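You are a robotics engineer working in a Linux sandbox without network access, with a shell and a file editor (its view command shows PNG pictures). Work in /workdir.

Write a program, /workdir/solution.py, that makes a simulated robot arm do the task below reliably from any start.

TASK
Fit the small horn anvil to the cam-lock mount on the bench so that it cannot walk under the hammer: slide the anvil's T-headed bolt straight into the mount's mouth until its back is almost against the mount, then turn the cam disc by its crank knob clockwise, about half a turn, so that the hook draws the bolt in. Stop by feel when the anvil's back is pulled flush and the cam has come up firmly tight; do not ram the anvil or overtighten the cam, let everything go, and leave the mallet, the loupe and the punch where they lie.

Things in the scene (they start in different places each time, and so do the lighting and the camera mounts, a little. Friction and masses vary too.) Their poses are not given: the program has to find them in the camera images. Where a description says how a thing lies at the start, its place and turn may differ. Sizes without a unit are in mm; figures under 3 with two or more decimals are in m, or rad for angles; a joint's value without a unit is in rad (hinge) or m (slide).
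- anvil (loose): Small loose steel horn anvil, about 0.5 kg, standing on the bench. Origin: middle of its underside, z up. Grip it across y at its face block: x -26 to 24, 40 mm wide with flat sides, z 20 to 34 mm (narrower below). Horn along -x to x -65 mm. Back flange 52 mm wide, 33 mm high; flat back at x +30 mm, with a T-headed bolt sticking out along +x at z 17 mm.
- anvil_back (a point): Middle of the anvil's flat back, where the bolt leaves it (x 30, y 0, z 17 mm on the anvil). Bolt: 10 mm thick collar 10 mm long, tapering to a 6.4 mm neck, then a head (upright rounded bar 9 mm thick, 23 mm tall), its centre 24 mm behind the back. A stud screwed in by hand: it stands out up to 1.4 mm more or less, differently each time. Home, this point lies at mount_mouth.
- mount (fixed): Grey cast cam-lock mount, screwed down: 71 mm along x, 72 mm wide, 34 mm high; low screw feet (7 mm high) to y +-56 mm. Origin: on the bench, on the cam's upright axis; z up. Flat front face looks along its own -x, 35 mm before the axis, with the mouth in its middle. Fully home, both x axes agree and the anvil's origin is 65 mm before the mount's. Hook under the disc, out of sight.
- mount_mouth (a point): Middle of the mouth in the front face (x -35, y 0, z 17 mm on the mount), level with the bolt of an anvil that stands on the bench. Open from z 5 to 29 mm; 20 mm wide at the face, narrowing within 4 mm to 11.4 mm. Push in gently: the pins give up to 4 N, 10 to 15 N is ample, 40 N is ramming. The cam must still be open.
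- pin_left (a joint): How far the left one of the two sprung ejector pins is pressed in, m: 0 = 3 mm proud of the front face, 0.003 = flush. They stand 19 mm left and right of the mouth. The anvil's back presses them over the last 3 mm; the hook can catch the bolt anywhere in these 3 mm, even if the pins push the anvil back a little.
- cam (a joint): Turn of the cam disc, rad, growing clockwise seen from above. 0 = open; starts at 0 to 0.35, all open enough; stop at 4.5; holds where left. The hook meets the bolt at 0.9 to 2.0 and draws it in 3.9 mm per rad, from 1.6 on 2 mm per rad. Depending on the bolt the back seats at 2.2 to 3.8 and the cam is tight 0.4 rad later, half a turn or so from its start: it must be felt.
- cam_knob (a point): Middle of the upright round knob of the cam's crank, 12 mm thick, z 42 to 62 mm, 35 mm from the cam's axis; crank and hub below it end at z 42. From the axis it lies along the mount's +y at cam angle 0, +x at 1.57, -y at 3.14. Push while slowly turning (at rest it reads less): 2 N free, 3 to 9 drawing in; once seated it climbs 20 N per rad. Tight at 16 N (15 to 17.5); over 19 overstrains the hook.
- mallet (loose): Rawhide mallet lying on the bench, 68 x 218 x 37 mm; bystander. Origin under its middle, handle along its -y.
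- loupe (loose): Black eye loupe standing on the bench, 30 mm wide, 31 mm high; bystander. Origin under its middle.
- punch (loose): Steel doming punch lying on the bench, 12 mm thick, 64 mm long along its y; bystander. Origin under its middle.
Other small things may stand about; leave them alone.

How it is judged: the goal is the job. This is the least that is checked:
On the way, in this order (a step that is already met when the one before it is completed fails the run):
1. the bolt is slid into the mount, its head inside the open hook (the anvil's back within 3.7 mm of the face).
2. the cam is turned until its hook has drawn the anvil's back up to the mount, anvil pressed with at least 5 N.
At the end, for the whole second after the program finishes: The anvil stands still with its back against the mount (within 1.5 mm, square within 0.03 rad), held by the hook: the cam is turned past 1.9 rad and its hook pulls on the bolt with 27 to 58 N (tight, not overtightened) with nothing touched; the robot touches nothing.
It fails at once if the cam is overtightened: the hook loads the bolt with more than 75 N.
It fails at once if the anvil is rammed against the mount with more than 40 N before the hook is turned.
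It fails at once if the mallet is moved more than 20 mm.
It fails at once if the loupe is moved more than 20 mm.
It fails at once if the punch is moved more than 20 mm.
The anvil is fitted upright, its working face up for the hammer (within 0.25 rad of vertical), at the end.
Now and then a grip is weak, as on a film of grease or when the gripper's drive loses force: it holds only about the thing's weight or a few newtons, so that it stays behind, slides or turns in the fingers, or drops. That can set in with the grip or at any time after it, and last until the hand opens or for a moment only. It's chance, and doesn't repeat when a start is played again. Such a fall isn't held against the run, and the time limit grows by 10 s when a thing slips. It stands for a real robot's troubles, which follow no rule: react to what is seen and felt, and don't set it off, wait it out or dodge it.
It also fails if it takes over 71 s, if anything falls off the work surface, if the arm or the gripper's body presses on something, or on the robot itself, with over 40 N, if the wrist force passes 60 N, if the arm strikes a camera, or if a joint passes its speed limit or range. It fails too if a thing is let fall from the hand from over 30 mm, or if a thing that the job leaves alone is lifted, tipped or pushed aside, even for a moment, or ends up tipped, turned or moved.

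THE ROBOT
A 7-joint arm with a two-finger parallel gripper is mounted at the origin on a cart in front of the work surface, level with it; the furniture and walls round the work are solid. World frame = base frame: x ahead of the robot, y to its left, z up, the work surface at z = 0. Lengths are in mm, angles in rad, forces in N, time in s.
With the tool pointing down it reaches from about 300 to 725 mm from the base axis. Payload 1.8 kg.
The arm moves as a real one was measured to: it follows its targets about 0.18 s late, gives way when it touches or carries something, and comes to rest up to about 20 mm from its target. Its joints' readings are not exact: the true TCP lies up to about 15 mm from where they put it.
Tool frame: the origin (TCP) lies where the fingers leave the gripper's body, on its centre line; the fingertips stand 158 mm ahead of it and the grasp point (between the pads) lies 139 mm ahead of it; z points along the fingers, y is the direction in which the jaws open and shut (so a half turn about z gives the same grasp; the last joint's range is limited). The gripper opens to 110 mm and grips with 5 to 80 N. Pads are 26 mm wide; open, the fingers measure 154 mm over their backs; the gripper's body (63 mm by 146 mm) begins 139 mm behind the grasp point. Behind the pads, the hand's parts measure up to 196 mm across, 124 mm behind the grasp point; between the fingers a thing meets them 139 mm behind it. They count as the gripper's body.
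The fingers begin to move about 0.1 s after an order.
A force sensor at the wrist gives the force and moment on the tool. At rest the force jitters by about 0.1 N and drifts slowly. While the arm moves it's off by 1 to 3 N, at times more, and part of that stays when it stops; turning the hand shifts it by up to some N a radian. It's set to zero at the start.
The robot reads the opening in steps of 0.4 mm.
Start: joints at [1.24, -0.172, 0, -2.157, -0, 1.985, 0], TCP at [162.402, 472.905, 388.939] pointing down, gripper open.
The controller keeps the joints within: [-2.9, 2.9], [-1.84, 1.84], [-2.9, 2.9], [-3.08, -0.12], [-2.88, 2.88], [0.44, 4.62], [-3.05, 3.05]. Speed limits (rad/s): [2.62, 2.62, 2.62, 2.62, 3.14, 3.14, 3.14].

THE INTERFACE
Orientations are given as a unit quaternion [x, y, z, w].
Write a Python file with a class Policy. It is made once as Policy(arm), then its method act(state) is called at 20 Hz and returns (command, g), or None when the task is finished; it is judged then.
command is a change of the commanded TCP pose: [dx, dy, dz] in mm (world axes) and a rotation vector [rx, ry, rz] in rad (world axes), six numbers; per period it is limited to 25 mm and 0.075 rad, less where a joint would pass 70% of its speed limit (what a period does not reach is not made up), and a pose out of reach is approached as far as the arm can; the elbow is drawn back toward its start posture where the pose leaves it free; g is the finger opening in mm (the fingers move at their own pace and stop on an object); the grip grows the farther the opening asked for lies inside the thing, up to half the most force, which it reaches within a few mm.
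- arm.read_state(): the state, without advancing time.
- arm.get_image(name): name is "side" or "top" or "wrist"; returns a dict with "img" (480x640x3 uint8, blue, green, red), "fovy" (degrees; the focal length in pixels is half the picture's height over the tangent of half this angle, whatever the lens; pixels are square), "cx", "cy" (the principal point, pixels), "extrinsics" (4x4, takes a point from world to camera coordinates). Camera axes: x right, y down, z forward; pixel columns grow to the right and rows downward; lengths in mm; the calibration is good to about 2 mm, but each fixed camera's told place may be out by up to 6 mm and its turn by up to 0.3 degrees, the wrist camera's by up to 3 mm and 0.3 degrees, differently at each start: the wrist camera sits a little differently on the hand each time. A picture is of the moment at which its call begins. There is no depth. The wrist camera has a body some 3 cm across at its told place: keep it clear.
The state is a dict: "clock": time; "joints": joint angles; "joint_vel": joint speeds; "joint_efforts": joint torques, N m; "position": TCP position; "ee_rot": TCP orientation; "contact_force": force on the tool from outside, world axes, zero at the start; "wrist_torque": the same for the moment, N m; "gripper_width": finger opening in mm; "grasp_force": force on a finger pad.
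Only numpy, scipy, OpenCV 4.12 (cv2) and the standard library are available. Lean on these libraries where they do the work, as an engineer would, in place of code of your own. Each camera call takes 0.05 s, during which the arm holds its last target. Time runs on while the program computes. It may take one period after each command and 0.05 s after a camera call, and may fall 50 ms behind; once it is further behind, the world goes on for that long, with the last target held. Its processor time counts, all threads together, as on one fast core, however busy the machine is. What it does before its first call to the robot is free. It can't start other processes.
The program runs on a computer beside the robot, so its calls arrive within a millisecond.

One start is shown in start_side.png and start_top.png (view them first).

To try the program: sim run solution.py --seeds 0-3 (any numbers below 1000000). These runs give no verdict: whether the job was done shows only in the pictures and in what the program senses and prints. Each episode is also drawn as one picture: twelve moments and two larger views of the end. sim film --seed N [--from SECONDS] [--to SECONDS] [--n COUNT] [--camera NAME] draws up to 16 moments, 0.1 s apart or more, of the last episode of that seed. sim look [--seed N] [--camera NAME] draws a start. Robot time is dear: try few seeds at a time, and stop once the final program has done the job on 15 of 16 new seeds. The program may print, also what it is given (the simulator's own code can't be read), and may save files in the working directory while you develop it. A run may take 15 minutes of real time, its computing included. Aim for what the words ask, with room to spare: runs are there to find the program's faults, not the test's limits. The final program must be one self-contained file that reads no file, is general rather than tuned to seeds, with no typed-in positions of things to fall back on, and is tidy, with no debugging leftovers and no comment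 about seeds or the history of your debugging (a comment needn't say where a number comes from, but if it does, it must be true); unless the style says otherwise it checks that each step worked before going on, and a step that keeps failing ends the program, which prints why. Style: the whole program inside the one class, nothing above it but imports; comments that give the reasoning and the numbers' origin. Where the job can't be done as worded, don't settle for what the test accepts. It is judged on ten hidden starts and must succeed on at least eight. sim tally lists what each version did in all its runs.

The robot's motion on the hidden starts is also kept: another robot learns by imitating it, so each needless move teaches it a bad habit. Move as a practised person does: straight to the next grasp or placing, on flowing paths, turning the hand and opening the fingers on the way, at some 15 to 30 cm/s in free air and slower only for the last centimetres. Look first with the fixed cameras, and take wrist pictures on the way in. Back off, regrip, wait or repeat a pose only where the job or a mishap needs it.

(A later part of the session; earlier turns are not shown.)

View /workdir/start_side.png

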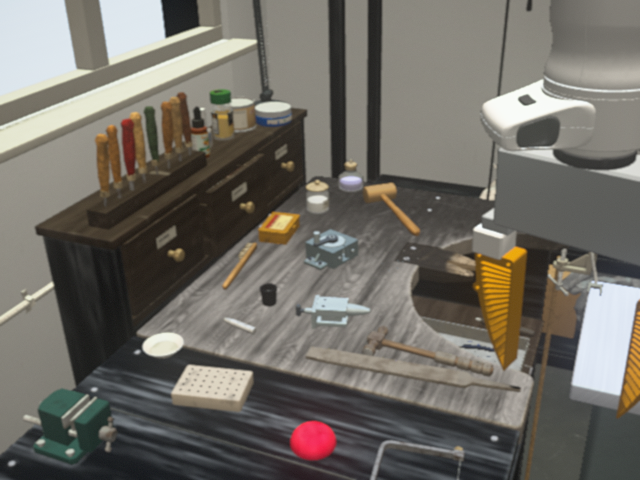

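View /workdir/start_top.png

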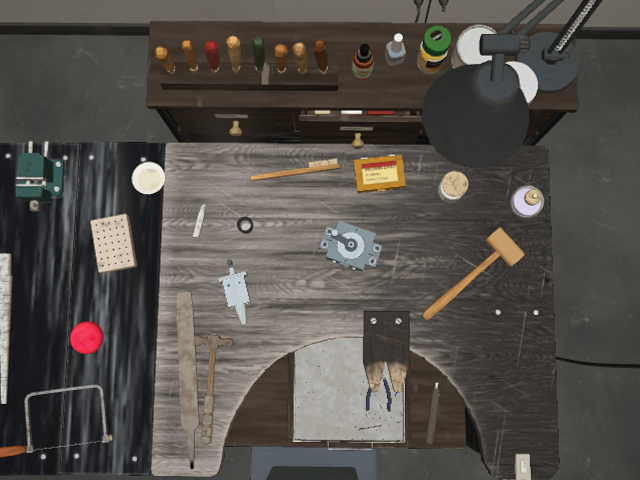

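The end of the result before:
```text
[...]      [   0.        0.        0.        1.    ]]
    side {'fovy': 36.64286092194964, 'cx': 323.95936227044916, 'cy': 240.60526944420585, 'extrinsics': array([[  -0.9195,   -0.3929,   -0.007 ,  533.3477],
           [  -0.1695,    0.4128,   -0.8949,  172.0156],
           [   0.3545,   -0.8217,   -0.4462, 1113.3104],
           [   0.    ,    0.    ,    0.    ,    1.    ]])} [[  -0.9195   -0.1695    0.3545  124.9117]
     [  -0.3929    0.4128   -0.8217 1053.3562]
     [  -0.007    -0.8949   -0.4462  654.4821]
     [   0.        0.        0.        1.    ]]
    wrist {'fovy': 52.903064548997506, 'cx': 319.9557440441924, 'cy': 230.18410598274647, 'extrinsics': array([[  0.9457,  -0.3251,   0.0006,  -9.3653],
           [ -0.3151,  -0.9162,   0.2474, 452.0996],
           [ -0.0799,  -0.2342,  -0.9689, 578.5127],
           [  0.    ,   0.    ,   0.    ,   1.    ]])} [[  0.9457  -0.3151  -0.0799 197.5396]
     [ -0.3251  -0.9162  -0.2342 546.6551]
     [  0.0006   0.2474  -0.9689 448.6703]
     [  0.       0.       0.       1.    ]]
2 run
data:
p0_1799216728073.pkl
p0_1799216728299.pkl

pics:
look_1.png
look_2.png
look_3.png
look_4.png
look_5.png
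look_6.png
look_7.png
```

```bash
cd /workdir; cat > dev/v.py <<'E'
import pickle,glob,cv2,numpy as np
fs=sorted(glob.glob('data/p0_*'))
out=[]
for f in fs:
    st,d=pickle.load(open(f,'rb'))
    c=d['top'];F=240/np.tan(np.radians(c['fovy']/2));K=np.array([[F,0,c['cx']],[0,F,c['cy']],[0,0,1]])
    E=c['extrinsics']; H=K@np.c_[E[:3,0],E[:3,1],E[:3,2]*34+E[:3,3]]
    s=0.5
    A=np.array([[0,-s,750],[-s,0,300],[0,0,1]])
    im=cv2.warpPerspective(c['img'],H@A,(1000,800),flags=cv2.INTER_CUBIC|cv2.WARP_INVERSE_MAP)
    out.append(im)
cv2.imwrite('m.png',np.hstack(out))
E
python3 dev/v.py
```

View /workdir/m.png

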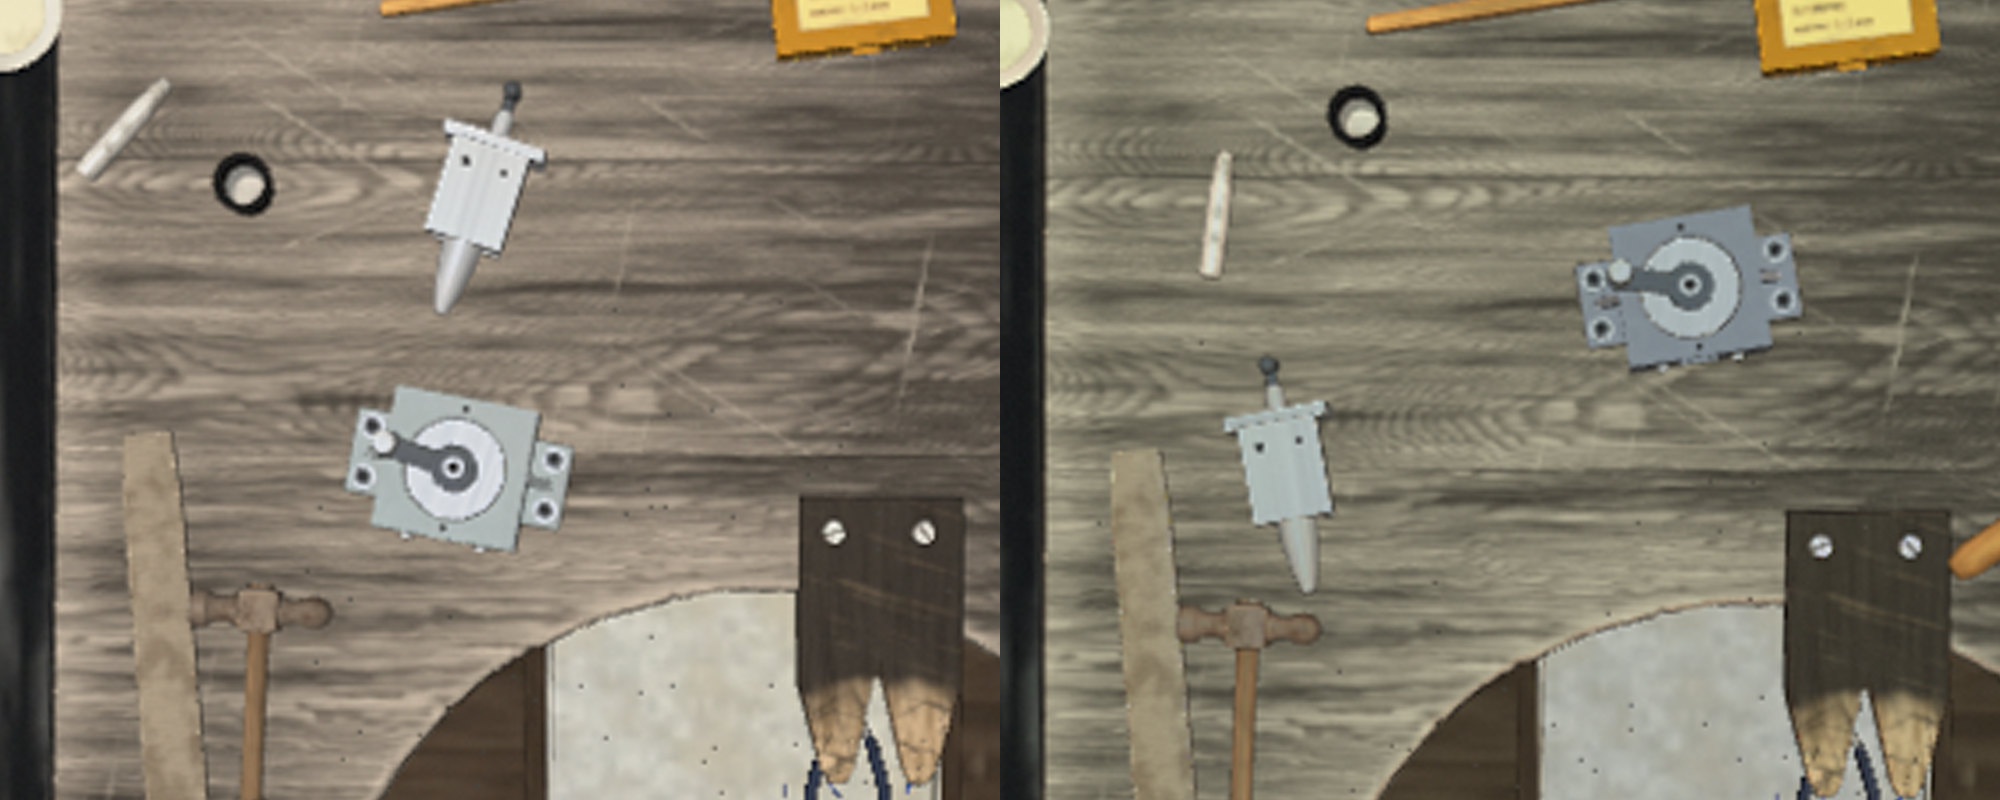

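```bash
cd /workdir; cat > dev/probe1.py <<'E'
import numpy as np, cv2, pickle, time
from scipy.spatial.transform import Rotation as R
class Policy:
    def __init__(s, arm):
        s.arm=arm; s.gen=None; s.log=[]; s.ims=[]; s.g=110
    def down(s,yaw): return R.from_euler('z',yaw)*R.from_euler('x',np.pi)
    def step(s,p,r):
        d=np.r_[p-s.p,(r*s.r.inv()).as_rotvec()]; s.p=p.copy(); s.r=r
        yield d
    def move(s,tip,yaw,T):
        p1=np.array(tip,float)+[0,0,158]; r1=s.down(yaw); p0=s.p.copy(); r0=s.r; w=(r1*r0.inv()).as_rotvec()
        n=int(T*20)
        for i in range(1,n+1):
            u=i/n; u=u**3*(10-15*u+6*u*u)
            yield from s.step(p0+(p1-p0)*u,R.from_rotvec(w*u)*r0)
    def wait(s,T):
        for i in range(int(T*20)): yield np.zeros(6)
    def snap(s,tag,names=('wrist',)):
        for n in names:
            st=s.arm.read_state(); s.ims.append((tag,n,st,s.arm.get_image(n)))
    def run(s):
        yield from s.move([600,80,150],-0.3,3); yield from s.wait(1); s.snap('a150',('wrist','top','side'))
        s.g=70
        yield from s.move([650,62,70],-0.3,1.2); yield from s.wait(1); s.snap('a70')
        s.g=40
        yield from s.move([560,62,100],-0.3,1.2); yield from s.wait(1); s.snap('a100')
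        s.g=0
        yield from s.move([420,90,120],-0.17,1.5); yield from s.wait(1); s.snap('m120',('wrist','side'))
        yield from s.move([440,86,60],-0.17,1); yield from s.wait(1); s.snap('m60')
        yield from s.move([500,76,100],-0.17,1); yield from s.wait(1); s.snap('m100')
        yield from s.move([500,76,100],-1.2,1.5); yield from s.wait(.7); s.snap('m100r')
        yield from s.move([560,-30,40],0,1.5); yield from s.wait(.7)
        for i in range(160):
            yield from s.step(s.p+[0,0,-0.6],s.r)
            if s.st['contact_force'][2]>15: break
        yield from s.wait(.7); s.snap('touch',('wrist','side','top'))
        yield from s.move([560,-30,40],0,1); yield from s.wait(.5)
        for ax in range(2):
          for sg in (1,-1):
            for i in range(40): yield from s.step(s.p+np.eye(3)[ax]*sg*0.5,s.r)
            yield from s.wait(.4)
    def act(s, st):
        s.st=st
        if s.gen is None:
            s.p=np.array([162.402, 472.905, 388.939]); s.r=s.down(1.24); s.gen=s.run()
        try: d=next(s.gen)
        except StopIteration:
            pickle.dump((s.log,s.ims),open('data/p1.pkl','wb')); return None
        s.log.append(dict(st,cp=s.p.copy(),cr=s.r.as_quat(),g=s.g))
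        return d,s.g
E
sim run dev/probe1.py --seeds 0; python3 -c "import matplotlib"
```

```text
seed 0: ran (37.95 s)
  peaks (forces smoothed over 0.04 s; joint_speed as a share of its limit): {'wrist_N': 16.66, 'joint_speed': 0.55}
seed 0 drawn, picture: /workdir/pics/film_3_0.png
1 run
Traceback (most recent call last):
  File "<string>", line 1, in <module>
    import matplotlib
ModuleNotFoundError: No module named 'matplotlib'
```

```bash
cd /workdir; cat > dev/v.py <<'E'
import pickle,glob,cv2,numpy as np
from scipy.spatial.transform import Rotation as R
np.set_printoptions(precision=1,suppress=True,linewidth=200)
log,ims=pickle.load(open('data/p1.pkl','rb'))
w=[i[3]['img'] for i in ims if i[1]=='wrist']
w.append([i[3]['img'] for i in ims if i[1]=='side'][-1])
cv2.imwrite('m.png',np.vstack([np.hstack(w[i:i+3]) for i in (0,3,6)]))
for l in log[::4]:
    print('%.2f'%l['clock'],l['cp']-[0,0,158],l['position']-l['cp'],(R.from_quat(l['ee_rot'])*R.from_quat(l['cr']).inv()).as_rotvec()*1000,l['contact_force'],l['wrist_torque']*10,l['gripper_width'],round(l['grasp_force'],1))
E
python3 dev/v.py
```

View /workdir/m.png

```text
0.00 [162.4 472.9 230.9] [ 0.2  0.7 -4.5] [-8.2  2.8  0.1] [0. 0. 0.] [-0.  -0.  -0.1] 110.376 0.0
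0.20 [164.6 470.9 230.5] [-2.   2.6 -4.1] [-8.2  2.8  7.8] [-0.1  0.  -0.1] [-0.1 -0.2 -0. ] 109.99800000000002 0.0
0.40 [174.  462.4 228.8] [-10.7  10.8  -2.4] [-8.1  3.2 39.4] [-0.6  0.1  0.3] [0.2 0.5 0. ] 109.99800000000002 0.0
0.60 [193.7 444.8 225.2] [-21.9  24.3  -0.7] [-11.1   6.7  89.7] [-1.1  0.3 -0. ] [0.5 0.8 0. ] 109.99800000000002 0.0
0.80 [224.4 417.2 219.5] [-32.2  38.2  -0.6] [-20.   16.2 137. ] [-0.6  0.8 -0.9] [0.9 0.2 0.1] 109.99800000000002 0.0
1.00 [265.3 380.5 211.9] [-41.8  49.3   1.4] [-22.   23.1 178.4] [ 0.5  0.6 -1. ] [ 1.1 -0.  -0.1] 109.99800000000002 0.0
1.20 [314.1 336.7 202.9] [-49.   56.1   4.1] [-19.4  23.8 211.6] [ 2.2  1.  -0.6] [ 0.6 -0.5  0. ] 109.99800000000002 0.0
1.40 [367.5 288.7 193. ] [-53.8  58.3   5.9] [-14.6  23.6 232.7] [ 2.1  1.  -0.7] [ 0.3 -0.9 -0.1] 109.99800000000002 0.0
1.60 [422.  239.9 182.9] [-57.9  55.1   8.4] [ -4.6  20.9 239.5] [ 3.2 -0.6  0.4] [-0.5 -1.5 -0.3] 109.99800000000002 0.0
1.80 [473.5 193.6 173.4] [-61.9  47.7   8.3] [  6.7  14.5 231.7] [ 2.7 -2.2 -0.6] [-1.2 -1.6 -0.3] 109.99800000000002 0.0
2.00 [518.7 153.  165. ] [-60.4  38.5   6.6] [ -0.6   7.7 212.3] [ 4.2 -4.  -0. ] [-1.9 -1.7 -0.4] 109.99800000000002 0.0
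2.20 [554.7 120.7 158.4] [-52.4  30.2   5.3] [ -2.9   7.2 178. ] [ 3.2 -5.   0.1] [-1.7 -2.1 -0.4] 109.99800000000002 0.0
2.40 [579.9  98.  153.7] [-39.9  20.8   2.2] [ -4.3   7.1 134.8] [ 4.8 -5.6 -0.9] [-2.2 -2.4 -0.4] 109.99800000000002 0.0
2.60 [594.2  85.2 151.1] [-25.4  10.7  -2. ] [-7.4  3.1 89.7] [ 4.4 -6.6 -0.5] [-2.2 -2.4 -0.7] 109.99800000000002 0.0
2.80 [599.5  80.5 150.1] [-12.2   1.   -5.5] [-11.8  -1.9  50.4] [ 5.2 -6.3 -0.9] [-2.3 -2.4 -0.5] 109.99800000000002 0.0
3.00 [600.  80. 150.] [-4.2 -3.4 -7.5] [-13.7  -5.   27.4] [ 4.4 -6.7 -0.1] [-2.  -2.1 -0.5] 109.99800000000002 0.0
3.20 [600.  80. 150.] [-2.3 -2.3 -7.6] [-9.8 -6.  21.3] [ 4.3 -6.3 -0.2] [-1.8 -1.9 -0.8] 109.99800000000002 0.0
3.40 [600.  80. 150.] [-2.  -1.1 -7.7] [-5.1 -5.7 19.6] [ 4.  -6.1  0.1] [-1.9 -1.4 -0.7] 109.99800000000002 0.0
3.60 [600.  80. 150.] [-1.8 -0.8 -8. ] [-0.9 -4.8 18.3] [ 3.9 -5.9 -0.3] [-2.  -1.7 -0.7] 109.99800000000002 0.0
3.80 [600.  80. 150.] [-1.6 -0.4 -8.3] [ 3.1 -4.1 17.2] [ 4.2 -6.1 -0.1] [-2.1 -1.7 -0.7] 109.99800000000002 0.0
4.00 [600.   80.  149.9] [-1.5  0.1 -8.4] [ 6.8 -3.5 16.2] [ 3.9 -5.8 -0.2] [-2.3 -1.4 -0.7] 109.99800000000002 0.0
4.35 [603.2  78.8 144.8] [-4.5  1.5 -3.5] [ 9.8 -2.9 15.4] [ 4.3 -6.  -0.2] [-2.5 -1.7 -0.6] 84.29400000000001 0.0
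4.55 [613.8  75.  128. ] [-14.8   4.5  11.8] [11.  -0.3 14.5] [ 4.4 -5.5  0.1] [-1.8 -1.4 -0.7] 70.308 0.0
4.75 [628.9  69.6 103.8] [-25.6   6.   25.5] [7.7 9.8 7.3] [ 3.5 -6.7  0.8] [-2.2 -1.3 -0.8] 69.93 0.0
4.95 [642.4  64.7  82.2] [-26.2   5.   24.4] [-0.7 10.7 -3.3] [ 4.5 -6.1  0. ] [-2.4 -2.  -0.8] 69.93 0.0
5.15 [649.2  62.3  71.3] [-18.6   2.1   9.5] [ -9.   13.6 -11.4] [ 2.9 -6.8 -1.5] [-2.  -2.3 -0.6] 69.93 0.0
5.35 [650.  62.  70.] [-9.6 -0.6 -5.3] [-11.9  17.  -13.4] [ 4.6 -6.2 -0.4] [-2.  -2.7 -0.5] 69.93 0.0
5.55 [650.  62.  70.] [-5.9 -0.4 -7.9] [ -8.9  16.3 -13.8] [ 4.4 -6.1  0. ] [-2.  -2.3 -0.7] 69.93 0.0
5.75 [650.  62.  70.] [-4.6  0.6 -6.5] [ -4.4  13.2 -13.1] [ 4.5 -6.4  0. ] [-2.1 -2.1 -0.5] 69.93 0.0
5.95 [650.  62.  70.] [-4.5  0.9 -6.5] [ -0.6  13.5 -13.2] [ 4.6 -6.3 -0.2] [-2.2 -2.1 -0.4] 69.93 0.0
6.15 [650.  62.  70.] [-4.5  0.9 -6.7] [  1.3  14.1 -12.2] [ 4.3 -6.1 -0.3] [-2.1 -2.  -0.6] 69.93 0.0
6.35 [649.9  62.   70. ] [-4.4  0.8 -6.9] [  1.7  14.4 -10.1] [ 4.4 -6.  -0.2] [-2.2 -2.2 -0.6] 69.93 0.0
6.60 [644.2  62.   71.9] [ 1.4  0.7 -8.9] [ 2.1 14.5 -8. ] [ 4.3 -6.2 -0.3] [-2.3 -2.2 -0.6] 48.006 0.0
6.80 [625.2  62.   78.3] [ 20.3   0.9 -15.3] [ 1.5 14.8 -5.3] [ 4.2 -6.  -0.4] [-2.2 -2.  -0.5] 40.068 0.0
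7.00 [598.   62.   87.3] [ 40.7   1.3 -22.8] [ 0.5 18.7 -0.7] [ 5.  -6.  -0.5] [-2.2 -3.  -0.6] 40.068 0.0
7.20 [573.7  62.   95.4] [ 43.5   1.4 -22.9] [ 1.9 22.7  6.2] [ 4.2 -5.9 -0.2] [-2.1 -2.8 -0.6] 40.068 0.0
7.40 [561.4  62.   99.5] [ 29.3   1.3 -15.3] [ 4.6 24.7 11.9] [ 3.8 -5.8  0.8] [-2.3 -1.8 -0.6] 40.068 0.0
7.60 [560.  62. 100.] [11.6  1.3 -7.9] [ 6.3 24.1 13.4] [ 3.9 -5.8 -0.3] [-2.3 -1.6 -0.5] 40.068 0.0
7.80 [560.  62. 100.] [ 5.1  1.3 -6.4] [ 7.  23.  14.1] [ 4.3 -5.6 -0.1] [-2.  -1.8 -0.6] 40.068 0.0
8.00 [560.  62. 100.] [ 4.5  1.  -7.5] [ 7.1 23.1 14. ] [ 4.3 -6.  -0.2] [-2.3 -2.4 -0.7] 40.068 0.0
8.20 [560.  62. 100.] [ 4.5  0.9 -7.6] [ 7.2 23.  14.1] [ 4.5 -5.9 -0.2] [-2.2 -2.4 -0.6] 40.068 0.0
8.40 [560.  62. 100.] [ 4.5  0.9 -7.6] [ 7.3 23.  14.2] [ 4.4 -6.  -0.1] [-2.3 -2.1 -0.6] 40.068 0.0
8.60 [560.  62. 100.] [ 4.5  0.9 -7.6] [ 7.4 23.  14.1] [ 4.5 -6.  -0.1] [-2.3 -2.4 -0.7] 40.068 0.0
8.85 [555.   63.  100.7] [ 9.4 -0.  -8.3] [ 7.4 23.   9.7] [ 4.4 -6.  -0.1] [-2.3 -2.3 -0.5] 14.364000000000003 0.0
9.05 [537.2  66.6 103.3] [ 25.5  -2.8 -11.8] [ 6.8 24.3 -4.2] [ 4.3 -6.6 -0.2] [-2.2 -2.9 -0.6] 0.378 0.0
9.25 [507.3  72.5 107.5] [ 43.7  -5.3 -16.3] [  6.   27.9 -21.3] [ 5.1 -6.2 -0.2] [-2.4 -3.3 -0.8] 0.378 0.0
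9.45 [472.7  79.5 112.5] [ 53.2  -6.2 -17.6] [  5.6  32.4 -34. ] [ 4.9 -5.8  0.4] [-2.3 -3.  -0.7] 0.378 0.0
9.65 [442.8  85.4 116.7] [ 49.1  -5.4 -15.3] [  4.6  36.  -37.7] [ 5.2 -6.7  0. ] [-2.1 -2.7 -0.5] 0.378 0.0
9.85 [425.   89.  119.3] [ 33.7  -2.3 -11.4] [  2.8  35.2 -28.7] [ 3.7 -5.4  0.3] [-1.7 -2.  -0.5] 0.378 0.0
10.05 [420.  90. 120.] [15.1  0.1 -7.9] [  1.3  30.6 -15.8] [ 3.6 -4.4 -0.3] [-1.5 -1.5 -0.3] 0.378 0.0
10.25 [420.  90. 120.] [ 5.1  0.1 -5.9] [  1.2  27.2 -11.1] [ 3.5 -5.4 -0.1] [-1.8 -1.9 -0.5] 0.378 0.0
10.45 [420.  90. 120.] [ 3.8 -0.1 -6. ] [  1.1  27.4 -11.1] [ 4.4 -5.4 -0.3] [-1.7 -2.4 -0.6] 0.378 0.0
10.65 [420.  90. 120.] [ 3.8 -0.1 -6. ] [  1.   27.5 -11.1] [ 4.5 -5.4 -0.1] [-1.9 -2.3 -0.4] 0.378 0.0
10.85 [420.  90. 120.] [ 3.8 -0.1 -6. ] [  1.   27.5 -11.1] [ 4.4 -5.5 -0.2] [-1.8 -2.3 -0.5] 0.378 0.0
11.05 [420.  90. 120.] [ 3.8 -0.1 -6. ] [  1.1  27.5 -11.1] [ 4.4 -5.4 -0.1] [-1.7 -2.6 -0.5] 0.378 0.0
11.35 [420.5  89.9 118.4] [ 3.2  0.1 -4.4] [  1.   27.5 -10.8] [ 4.3 -5.5 -0.3] [-1.9 -2.5 -0.5] 0.378 0.0
11.55 [424.7  89.1 105.9] [-0.9  0.9  7.7] [  1.4  25.5 -10.8] [ 4.4 -5.4 -0. ] [-1.7 -2.3 -0.4] 0.378 0.0
11.75 [431.9  87.6  84.4] [-7.6  2.4 23.4] [  3.4  15.4 -10.9] [ 4.3 -6.3  0.7] [-2.  -1.9 -0.6] 0.378 0.0
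11.95 [437.9  86.4  66.2] [-9.5  3.3 23.4] [  4.    9.5 -12.3] [ 5.4 -6.  -0.3] [-1.9 -1.9 -0.6] 0.378 0.0
12.15 [440.   86.   60.1] [-6.2  2.5  6.8] [  3.1  13.4 -15.9] [ 5.4 -5.8 -0.8] [-2.  -2.5 -0.8] 0.378 0.0
12.35 [440.  86.  60.] [-4.7  1.8 -6.6] [  1.7  20.8 -16.8] [ 4.5 -5.1 -0.8] [-1.9 -2.3 -0.4] 0.378 0.0
12.55 [440.  86.  60.] [-4.5  1.8 -7.6] [  1.5  21.4 -16.8] [ 4.4 -5.3  0. ] [-1.7 -2.1 -0.6] 0.378 0.0
12.75 [440.  86.  60.] [-4.1  1.9 -7.3] [  1.7  20.7 -16.8] [ 4.3 -5.4 -0. ] [-1.7 -2.2 -0.5] 0.378 0.0
12.95 [440.  86.  60.] [-4.1  1.9 -7.3] [  1.7  20.7 -16.8] [ 4.4 -5.4 -0.1] [-1.7 -2.3 -0.5] 0.378 0.0
13.15 [440.  86.  60.] [-4.1  1.9 -7.3] [  1.7  20.7 -16.7] [ 4.5 -5.4 -0.1] [-1.6 -2.3 -0.5] 0.378 0.0
13.40 [441.6  85.7  61.1] [-5.7  2.1 -8.3] [  1.7  20.7 -16.8] [ 4.4 -5.4 -0.1] [-1.9 -2.3 -0.5] 0.378 0.0
13.60 [454.1  83.6  69.4] [-17.2   4.2 -15.8] [  2.1  18.5 -16.5] [ 4.  -5.4 -0.8] [-1.8 -1.6 -0.5] 0.378 0.0
13.80 [475.6  80.1  83.7] [-29.1   7.  -22.4] [  6.3  -0.8 -15.4] [ 3.4 -6.4  0.4] [-1.8 -1.3 -0.6] 0.378 0.0
14.00 [493.8  77.   95.9] [-28.3   7.4 -19.7] [  9.2 -12.2 -14.5] [ 4.  -4.9  1. ] [-1.9 -1.3 -0.5] 0.378 0.0
14.20 [499.9  76.  100. ] [-14.    4.8  -9.9] [  9.9 -15.6 -15. ] [ 4.6 -5.4  0.5] [-2.1 -1.9 -0.5] 0.378 0.0
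14.40 [500.  76. 100.] [-3.3  3.2 -5.4] [  9.6 -15.6 -15.7] [ 5.  -6.1  0.3] [-2.1 -2.  -0.6] 0.378 0.0
14.60 [500.  76. 100.] [-2.   3.3 -7. ] [  9.  -12.4 -15.7] [ 4.2 -5.6 -0.2] [-2.1 -1.4 -0.6] 0.378 0.0
14.80 [500.  76. 100.] [-2.1  3.3 -7.4] [  8.8 -11.6 -15.7] [ 4.3 -5.5 -0.2] [-2.  -1.3 -0.6] 0.378 0.0
15.00 [500.  76. 100.] [-2.1  3.3 -7.4] [  8.8 -11.6 -15.7] [ 4.3 -5.6 -0.2] [-2.1 -1.3 -0.6] 0.378 0.0
15.20 [500.  76. 100.] [-2.1  3.3 -7.4] [  8.8 -11.6 -15.7] [ 4.2 -5.6 -0.1] [-2.  -1.4 -0.8] 0.378 0.0
15.45 [500.  76. 100.] [-2.1  3.3 -7.4] [  8.8 -11.7  -6.9] [ 4.4 -5.6 -0.1] [-2.1 -1.4 -0.7] 0.378 0.0
15.65 [500.  76. 100.] [-2.   3.  -7.4] [  8.3 -12.   72.9] [ 4.7 -5.7 -0.2] [-1.8 -1.5 -0.6] 0.378 0.0
15.85 [500.  76. 100.] [-1.7  1.3 -7.4] [  7.5 -12.6 201.2] [ 4.3 -5.8 -0.1] [-2.2 -1.4 -0.4] 0.378 0.0
16.05 [500.  76. 100.] [-1.7  1.1 -7.4] [  6.9 -12.9 284.9] [ 4.3 -7.1  0.1] [-2.2 -1.5 -0.8] 0.378 0.0
16.25 [500.  76. 100.] [-1.7  1.1 -7.4] [  6.9 -12.8 298.3] [ 4.  -8.6  0.1] [-3.1 -1.4 -0.7] 0.378 0.0
16.45 [500.  76. 100.] [-1.8  1.1 -7.4] [  7.2 -12.3 237. ] [ 2.3 -9.4  0. ] [-3.2 -1.6 -1. ] 0.378 0.0
16.65 [500.  76. 100.] [-1.8  1.1 -7.4] [  7.8 -11.6 130.6] [ 2.2 -9.5  0.1] [-3.4 -1.1 -1.1] 0.378 0.0
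16.85 [500.  76. 100.] [-1.9  1.  -7.5] [  8.3 -10.9  44. ] [ 1.9 -9.9  0.3] [-3.4 -1.1 -0.9] 0.378 0.0
17.05 [500.  76. 100.] [-1.9  0.7 -7.5] [  8.4 -10.7  20.8] [  1.8 -10.2   0.2] [-3.6 -1.2 -1. ] 0.378 0.0
17.25 [500.  76. 100.] [-1.8  0.3 -7.5] [  8.4 -10.7  17.4] [  1.5 -10.    0.1] [-3.6 -0.9 -0.9] 0.378 0.0
17.45 [500.  76. 100.] [-1.8  0.3 -7.5] [  8.4 -10.7  17. ] [  1.6 -10.    0.1] [-3.7 -1.  -0.9] 0.378 0.0
17.70 [500.5  75.1  99.5] [-2.3  1.2 -7. ] [  8.5 -10.6   6.6] [  1.6 -10.1  -0. ] [-3.8 -1.1 -0.9] 0.378 0.0
17.90 [505.2  66.8  94.8] [-7.   9.3 -2.4] [  8.8 -10.1 -87.5] [ 1.6 -9.7 -0.1] [-3.3 -1.2 -0.9] 0.378 0.0
18.10 [515.7  48.3  84.3] [-16.   23.5   6. ] [   7.5   -6.2 -229.5] [ 0.9 -9.4  0.2] [-2.8 -1.  -0.9] 0.378 0.0
18.30 [530.  23.  70.] [-23.9  31.8  13.1] [   4.     4.6 -324.7] [ 3.2 -8.7  0.6] [-2.7 -1.4 -1. ] 0.378 0.0
18.50 [544.3  -2.3  55.7] [-25.7  30.1  15.2] [   0.4   10.4 -340.5] [ 2.8 -8.3 -0.4] [-2.7 -1.8 -0.8] 0.378 0.0
18.70 [554.8 -20.8  45.2] [-21.8  21.4  10.4] [  -1.5   11.5 -269.7] [ 4.9 -7.2 -0.5] [-2.5 -2.2 -0.6] 0.378 0.0
18.90 [559.5 -29.1  40.5] [-14.5   8.7   2. ] [  -2.7   14.3 -147.3] [ 4.9 -5.4 -0.4] [-2.5 -2.4 -0.6] 0.378 0.0
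19.10 [560. -30.  40.] [-7.9 -0.3 -4.6] [ -2.3  16.9 -47.7] [ 4.4 -5.2 -0.2] [-2.2 -2.4 -0.3] 0.378 0.0
19.30 [560. -30.  40.] [-5.5  0.2 -5.8] [ -1.4  16.7 -20.3] [ 3.9 -4.5 -0.3] [-1.6 -1.9 -0.6] 0.378 0.0
19.50 [560. -30.  40.] [-5.   1.9 -5.4] [ -0.7  15.5 -15.9] [ 4.3 -4.4 -0.1] [-1.4 -1.8 -0.6] 0.378 0.0
19.70 [560. -30.  40.] [-5.   1.9 -5.3] [ -0.7  15.5 -15.4] [ 4.4 -4.5 -0.1] [-1.5 -1.9 -0.7] 0.378 0.0
19.90 [560.  -30.   38.2] [-5.   1.7 -3.5] [ -0.5  15.5 -15.5] [ 4.3 -4.5 -0. ] [-1.5 -1.8 -0.6] 0.378 0.0
20.10 [560.  -30.   35.8] [-5.   1.8 -1.3] [ -0.3  15.8 -15.5] [ 4.4 -4.5 -0. ] [-1.4 -2.  -0.6] 0.378 0.0
20.30 [560.  -30.   33.4] [-4.9  1.8 -0.6] [ -0.1  16.2 -15.5] [ 4.3 -4.5  0. ] [-1.6 -1.9 -0.5] 0.378 0.0
20.50 [560. -30.  31.] [-4.7  1.8 -0.9] [ -0.1  16.5 -15.5] [ 4.4 -4.7 -0.2] [-1.9 -2.  -0.4] 0.378 0.0
20.70 [560.  -30.   28.6] [-4.5  1.7 -1. ] [ -0.1  16.7 -15.5] [ 4.7 -4.5 -0.4] [-1.6 -2.  -0.6] 0.378 0.0
20.90 [560.  -30.   26.2] [-4.3  1.7 -0.9] [ -0.   16.7 -15.5] [ 4.2 -4.6 -0.3] [-1.6 -2.  -0.5] 0.378 0.0
21.10 [560.  -30.   23.8] [-4.1  1.7 -0.8] [  0.   16.7 -15.6] [ 4.5 -4.5  0.1] [-1.6 -2.  -0.4] 0.378 0.0
21.30 [560.  -30.   21.4] [-3.9  1.7 -0.7] [  0.   16.7 -15.6] [ 4.1 -4.  -0. ] [-1.5 -1.8 -0.5] 0.378 0.0
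21.50 [560. -30.  19.] [-3.7  1.7 -0.7] [  0.   16.7 -15.6] [ 4.3 -4.3 -0.3] [-1.5 -2.2 -0.4] 0.378 0.0
21.70 [560.  -30.   16.6] [-3.6  1.7 -0.7] [  0.   16.7 -15.6] [ 4.2 -4.5 -0.2] [-1.7 -1.9 -0.4] 0.378 0.0
21.90 [560.  -30.   14.2] [-3.4  1.7 -0.6] [  0.   16.8 -15.6] [ 4.3 -4.5  0.2] [-1.5 -2.1 -0.6] 0.378 0.0
22.10 [560.  -30.   11.8] [-3.3  1.7 -0.6] [  0.   16.8 -15.6] [ 4.3 -4.6  0.3] [-1.5 -2.  -0.5] 0.378 0.0
22.30 [560.  -30.    9.4] [-3.1  1.7 -0.5] [  0.   16.8 -15.6] [ 4.4 -4.2 -0.1] [-1.6 -1.9 -0.5] 0.378 0.0
22.50 [560. -30.   7.] [-3.   1.6 -0.5] [  0.   16.8 -15.6] [ 4.3 -4.4  0.1] [-1.4 -2.1 -0.4] 0.378 0.0
22.70 [560.  -30.    4.6] [-2.9  1.6 -0.5] [ -0.   16.8 -15.6] [ 4.4 -4.5 -0.1] [-1.8 -2.1 -0.4] 0.378 0.0
22.90 [560.  -30.    2.2] [-2.8  1.6  1.1] [  0.   16.7 -15.6] [ 3.5 -4.3  3.3] [-1.2  1.4 -0.5] 0.378 1.5
23.10 [560.  -30.   -0.2] [-2.8  1.6  3.5] [  0.1  16.6 -15.6] [ 3.4 -4.5  3.3] [-1.3  1.7 -0.4] 0.378 1.7
23.30 [560.  -30.   -2.6] [-2.8  1.6  5.8] [  0.2  16.6 -15.7] [ 2.9 -4.4  4.8] [-1.2  3.6 -0.4] 0.378 2.4
23.50 [560. -30.  -5.] [-2.8  1.6  8. ] [  0.3  16.6 -15.7] [ 2.4 -4.3  6.3] [-1.   5.3 -0.5] 0.378 3.2
23.70 [560.  -30.   -7.4] [-2.8  1.6 10.3] [  0.3  16.6 -15.7] [ 1.8 -4.5  7.9] [-0.8  6.9 -0.3] 0.378 3.9
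23.90 [560.  -30.   -9.8] [-2.8  1.6 12.6] [  0.4  16.5 -15.8] [ 1.5 -4.4  9.2] [-0.6  8.6 -0.6] 0.378 4.6
24.10 [560.  -30.  -12.2] [-2.8  1.6 14.9] [  0.4  16.5 -15.8] [ 1.  -4.4 10.6] [-0.7 10.5 -0.3] 0.378 5.4
24.30 [560.  -30.  -14.6] [-2.8  1.6 17.2] [  0.5  16.5 -15.8] [ 0.6 -4.5 12.2] [-0.4 12.2 -0.4] 0.378 6.1
24.50 [560. -30. -17.] [-2.8  1.5 19.5] [  0.5  16.5 -15.9] [ 0.1 -4.6 13.7] [-0.3 13.9 -0.3] 0.378 6.9
24.70 [560.  -30.  -18.8] [-2.8  1.5 21.2] [  0.5  16.5 -15.9] [-0.5 -4.3 15.2] [-0.1 15.9 -0.2] 0.378 7.6
24.90 [560.  -30.  -18.8] [-2.8  1.5 21.2] [  0.6  16.5 -15.9] [-0.7 -4.4 15.9] [-0.2 16.7 -0.2] 0.378 7.9
25.10 [560.  -30.  -18.8] [-2.8  1.5 21.2] [  0.6  16.5 -15.9] [-0.8 -4.4 15.9] [-0.1 16.5 -0.2] 0.378 7.9
25.30 [560.  -30.  -18.8] [-2.8  1.5 21.2] [  0.7  16.5 -15.9] [-0.7 -4.4 15.9] [ 0.  16.6 -0.2] 0.378 7.9
25.65 [560.  -30.  -17.2] [-2.8  1.5 19.6] [  0.7  16.5 -16. ] [-0.7 -4.4 15.9] [-0.2 16.5 -0.3] 0.378 7.9
25.85 [560. -30.  -5.] [-2.8  1.5  7.4] [  0.7  16.5 -16. ] [-0.7 -4.4 15.9] [-0.2 16.7 -0.2] 0.378 7.9
26.05 [560.  -30.   16.1] [ -2.6   1.5 -13.2] [  0.7  15.6 -16. ] [-0.9 -4.5  9.5] [-0.7 16.2 -0.2] 0.378 4.7
26.25 [560.  -30.   33.9] [ -1.6   1.6 -29.1] [  0.6  11.7 -15.8] [ 3.9 -4.9 -0.4] [-1.8 -1.4 -0.5] 0.378 0.0
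26.45 [560.  -30.   39.9] [  2.7   1.6 -24.1] [  0.3  -4.4 -15.4] [ 4.7 -4.9 -0.1] [-1.7 -1.8 -0.6] 0.378 0.0
26.65 [560. -30.  40.] [  3.5   1.7 -12.3] [  0.5 -10.3 -15.4] [ 4.2 -4.2  0.5] [-1.7 -1.2 -0.5] 0.378 0.0
26.85 [560. -30.  40.] [ 3.5  1.7 -9.9] [  0.6 -11.4 -15.5] [ 4.  -4.7 -0.1] [-1.6 -1.1 -0.6] 0.378 0.0
27.05 [560.5 -30.   40. ] [  3.    1.6 -10. ] [  0.6 -10.9 -15.5] [ 4.2 -4.8 -0.1] [-1.7 -1.2 -0.7] 0.378 0.0
27.25 [562.5 -30.   40. ] [  1.    1.6 -10. ] [  0.6 -10.9 -15.5] [ 4.4 -4.8 -0.2] [-1.8 -1.4 -0.4] 0.378 0.0
27.45 [564.5 -30.   40. ] [ -1.    1.7 -10. ] [  0.7 -10.9 -15.3] [ 4.4 -4.7 -0.1] [-1.7 -1.3 -0.6] 0.378 0.0
27.65 [566.5 -30.   40. ] [-2.6  1.8 -9.5] [  0.7 -11.6 -15.1] [ 4.2 -4.6 -0.1] [-1.8 -1.2 -0.7] 0.378 0.0
27.85 [568.5 -30.   40. ] [-3.5  1.9 -8.3] [  0.7 -12.6 -15. ] [ 3.9 -4.6  0.1] [-1.6 -1.3 -0.5] 0.378 0.0
28.05 [570.5 -30.   40. ] [-4.4  1.9 -6.9] [  0.7 -13.5 -14.8] [ 4.1 -4.5  0.3] [-1.6 -1.1 -0.4] 0.378 0.0
28.25 [572.5 -30.   40. ] [-5.2  1.9 -5.7] [  0.7 -14.2 -14.7] [ 4.  -4.6 -0.2] [-1.5 -1.  -0.5] 0.378 0.0
28.45 [574.5 -30.   40. ] [-5.4  1.9 -5.5] [  0.7 -14.4 -14.5] [ 4.1 -4.5  0. ] [-1.5 -1.3 -0.6] 0.378 0.0
28.65 [576.5 -30.   40. ] [-5.4  1.9 -5.7] [  0.7 -14.3 -14.4] [ 4.8 -4.5  0.1] [-1.5 -1.4 -0.6] 0.378 0.0
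28.85 [578.5 -30.   40. ] [-5.4  1.8 -5.8] [  0.7 -14.2 -14.3] [ 4.2 -4.4 -0.1] [-1.5 -1.2 -0.7] 0.378 0.0
29.05 [580. -30.  40.] [-4.9  1.8 -5.8] [  0.6 -14.2 -14.1] [ 4.2 -4.4  0.2] [-1.6 -1.  -0.6] 0.378 0.0
29.25 [580. -30.  40.] [-3.1  1.8 -5.8] [  0.6 -14.3 -14. ] [ 4.2 -4.6  0. ] [-1.7 -1.4 -0.4] 0.378 0.0
29.45 [579.5 -30.   40. ] [-2.1  1.8 -6.1] [  0.6 -14.1 -14. ] [ 4.2 -4.6 -0. ] [-1.7 -1.2 -0.6] 0.378 0.0
29.65 [577.5 -30.   40. ] [-0.1  1.8 -6.1] [  0.6 -13.9 -14. ] [ 4.3 -4.6 -0.2] [-1.7 -1.3 -0.6] 0.378 0.0
29.85 [575.5 -30.   40. ] [ 1.8  1.8 -6.2] [  0.6 -13.5 -14. ] [ 4.4 -4.4 -0.1] [-1.8 -1.2 -0.7] 0.378 0.0
30.05 [573.5 -30.   40. ] [ 3.7  1.7 -6.2] [  0.6 -13.1 -14. ] [ 4.3 -4.4 -0.1] [-1.4 -1.3 -0.8] 0.378 0.0
30.25 [571.5 -30.   40. ] [ 5.6  1.6 -6.2] [  0.7 -12.7 -14.2] [ 4.3 -4.4 -0. ] [-1.5 -1.2 -0.6] 0.378 0.0
30.45 [569.5 -30.   40. ] [ 7.5  1.5 -6.4] [  0.7 -12.2 -14.4] [ 4.5 -4.5  0. ] [-1.6 -1.4 -0.5] 0.378 0.0
30.65 [567.5 -30.   40. ] [ 8.5  1.5 -7.3] [  0.8  -9.9 -14.6] [ 4.2 -4.5  0. ] [-1.6 -1.5 -0.4] 0.378 0.0
30.85 [565.5 -30.   40. ] [ 9.1  1.5 -8.6] [  0.9  -6.6 -14.8] [ 4.5 -4.3  0.3] [-1.7 -1.6 -0.4] 0.378 0.0
31.05 [563.5 -30.   40. ] [ 9.8  1.4 -9.9] [  1.   -3.6 -15. ] [ 4.4 -4.6 -0. ] [-1.9 -1.4 -0.7] 0.378 0.0
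31.25 [561.5 -30.   40. ] [ 10.5   1.4 -11. ] [  1.2  -0.7 -15.1] [ 4.8 -4.4 -0.4] [-1.4 -1.5 -0.4] 0.378 0.0
31.45 [560. -30.  40.] [ 10.3   1.4 -11.5] [  1.3   1.6 -15.3] [ 4.3 -4.6  0.2] [-1.6 -1.7 -0.7] 0.378 0.0
31.65 [560. -30.  40.] [  8.4   1.4 -11.1] [  1.4   2.8 -15.5] [ 4.2 -4.5  0.2] [-1.7 -1.4 -0.5] 0.378 0.0
31.85 [560.  -29.5  40. ] [  7.9   0.9 -10.7] [  1.5   2.7 -15.5] [ 4.4 -4.3  0.2] [-1.5 -1.5 -0.5] 0.378 0.0
32.05 [560.  -27.5  40. ] [  7.8  -1.  -10.7] [  1.5   2.7 -15.3] [ 4.4 -4.5  0.2] [-1.7 -1.5 -0.6] 0.378 0.0
32.25 [560.  -25.5  40. ] [  7.8  -1.6 -10.8] [  2.1   2.9 -13.1] [ 4.5 -4.5 -0.2] [-1.8 -1.6 -0.4] 0.378 0.0
32.45 [560.  -23.5  40. ] [  7.8  -1.9 -10.9] [  3.    3.  -10.3] [ 4.3 -4.4 -0. ] [-1.5 -1.7 -0.5] 0.378 0.0
32.65 [560.  -21.5  40. ] [  7.8  -2.3 -10.9] [ 3.7  3.1 -7.7] [ 4.4 -5.   0.1] [-1.7 -1.7 -0.5] 0.378 0.0
32.85 [560.  -19.5  40. ] [  7.8  -2.8 -10.9] [ 4.4  3.2 -5.3] [ 3.9 -4.7  0.2] [-1.7 -1.6 -0.5] 0.378 0.0
33.05 [560.  -17.5  40. ] [  7.7  -3.3 -10.9] [ 5.1  3.2 -2.8] [ 4.2 -4.4  0.3] [-1.7 -1.6 -0.4] 0.378 0.0
33.25 [560.  -15.5  40. ] [  7.7  -3.8 -10.9] [ 5.9  3.3 -0.3] [ 4.7 -4.4  0.1] [-1.7 -1.7 -0.5] 0.378 0.0
33.45 [560.  -13.5  40. ] [  7.7  -4.3 -10.9] [6.6 3.3 2.2] [ 4.4 -4.2  0.1] [-1.6 -1.7 -0.7] 0.378 0.0
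33.65 [560.  -11.5  40. ] [  7.7  -4.7 -10.9] [7.  3.4 4.9] [ 4.6 -4.4 -0. ] [-1.9 -1.7 -0.7] 0.378 0.0
33.85 [560. -10.  40.] [  7.7  -4.3 -10.9] [7.2 3.4 8.1] [ 4.6 -4.8  0.3] [-1.8 -1.4 -0.5] 0.378 0.0
34.05 [560. -10.  40.] [  7.7  -2.6 -10.9] [ 7.2  3.5 11.1] [ 4.4 -4.5  0.1] [-1.6 -1.7 -0.5] 0.378 0.0
34.25 [560.  -10.5  40. ] [  7.6  -1.9 -10.9] [ 7.2  3.5 11.5] [ 4.3 -4.5  0.1] [-1.8 -1.8 -0.3] 0.378 0.0
34.45 [560.  -12.5  40. ] [  7.6   0.1 -10.9] [ 7.2  3.5 11.5] [ 4.3 -4.5  0.1] [-1.6 -1.6 -0.5] 0.378 0.0
34.65 [560.  -14.5  40. ] [  7.6   2.1 -10.9] [ 7.2  3.5 11.5] [ 4.3 -4.6  0.2] [-1.8 -1.7 -0.5] 0.378 0.0
34.85 [560.  -16.5  40. ] [  7.6   4.  -10.9] [ 7.2  3.5 11.3] [ 4.4 -4.2  0.1] [-1.7 -1.6 -0.7] 0.378 0.0
35.05 [560.  -18.5  40. ] [  7.6   4.6 -10.9] [6.5 3.5 9. ] [ 4.4 -4.4 -0.2] [-1.8 -1.6 -0.3] 0.378 0.0
35.25 [560.  -20.5  40. ] [  7.6   4.8 -10.9] [5.7 3.5 6.1] [ 4.2 -4.6  0.3] [-1.8 -1.7 -0.5] 0.378 0.0
35.45 [560.  -22.5  40. ] [  7.5   5.  -10.9] [5.4 3.5 3. ] [ 4.1 -4.7 -0. ] [-1.8 -1.8 -0.5] 0.378 0.0
35.65 [560.  -24.5  40. ] [  7.4   5.1 -10.9] [ 5.1  3.5 -0.3] [ 4.4 -4.4 -0.1] [-1.8 -1.7 -0.5] 0.378 0.0
35.85 [560.  -26.5  40. ] [  7.4   5.3 -10.9] [ 4.8  3.5 -3.5] [ 3.9 -4.3  0. ] [-1.6 -1.3 -0.4] 0.378 0.0
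36.05 [560.  -28.5  40. ] [  7.3   5.4 -10.9] [ 4.6  3.5 -6.7] [ 4.4 -4.4  0.5] [-1.6 -1.6 -0.5] 0.378 0.0
36.25 [560. -30.  40.] [  7.2   5.1 -10.9] [ 4.4  3.5 -9.9] [ 4.5 -4.3 -0. ] [-1.7 -1.6 -0.5] 0.378 0.0
36.45 [560. -30.  40.] [  7.2   3.5 -10.9] [  4.3   3.5 -12.7] [ 4.1 -4.6 -0.1] [-1.8 -1.6 -0.3] 0.378 0.0
```

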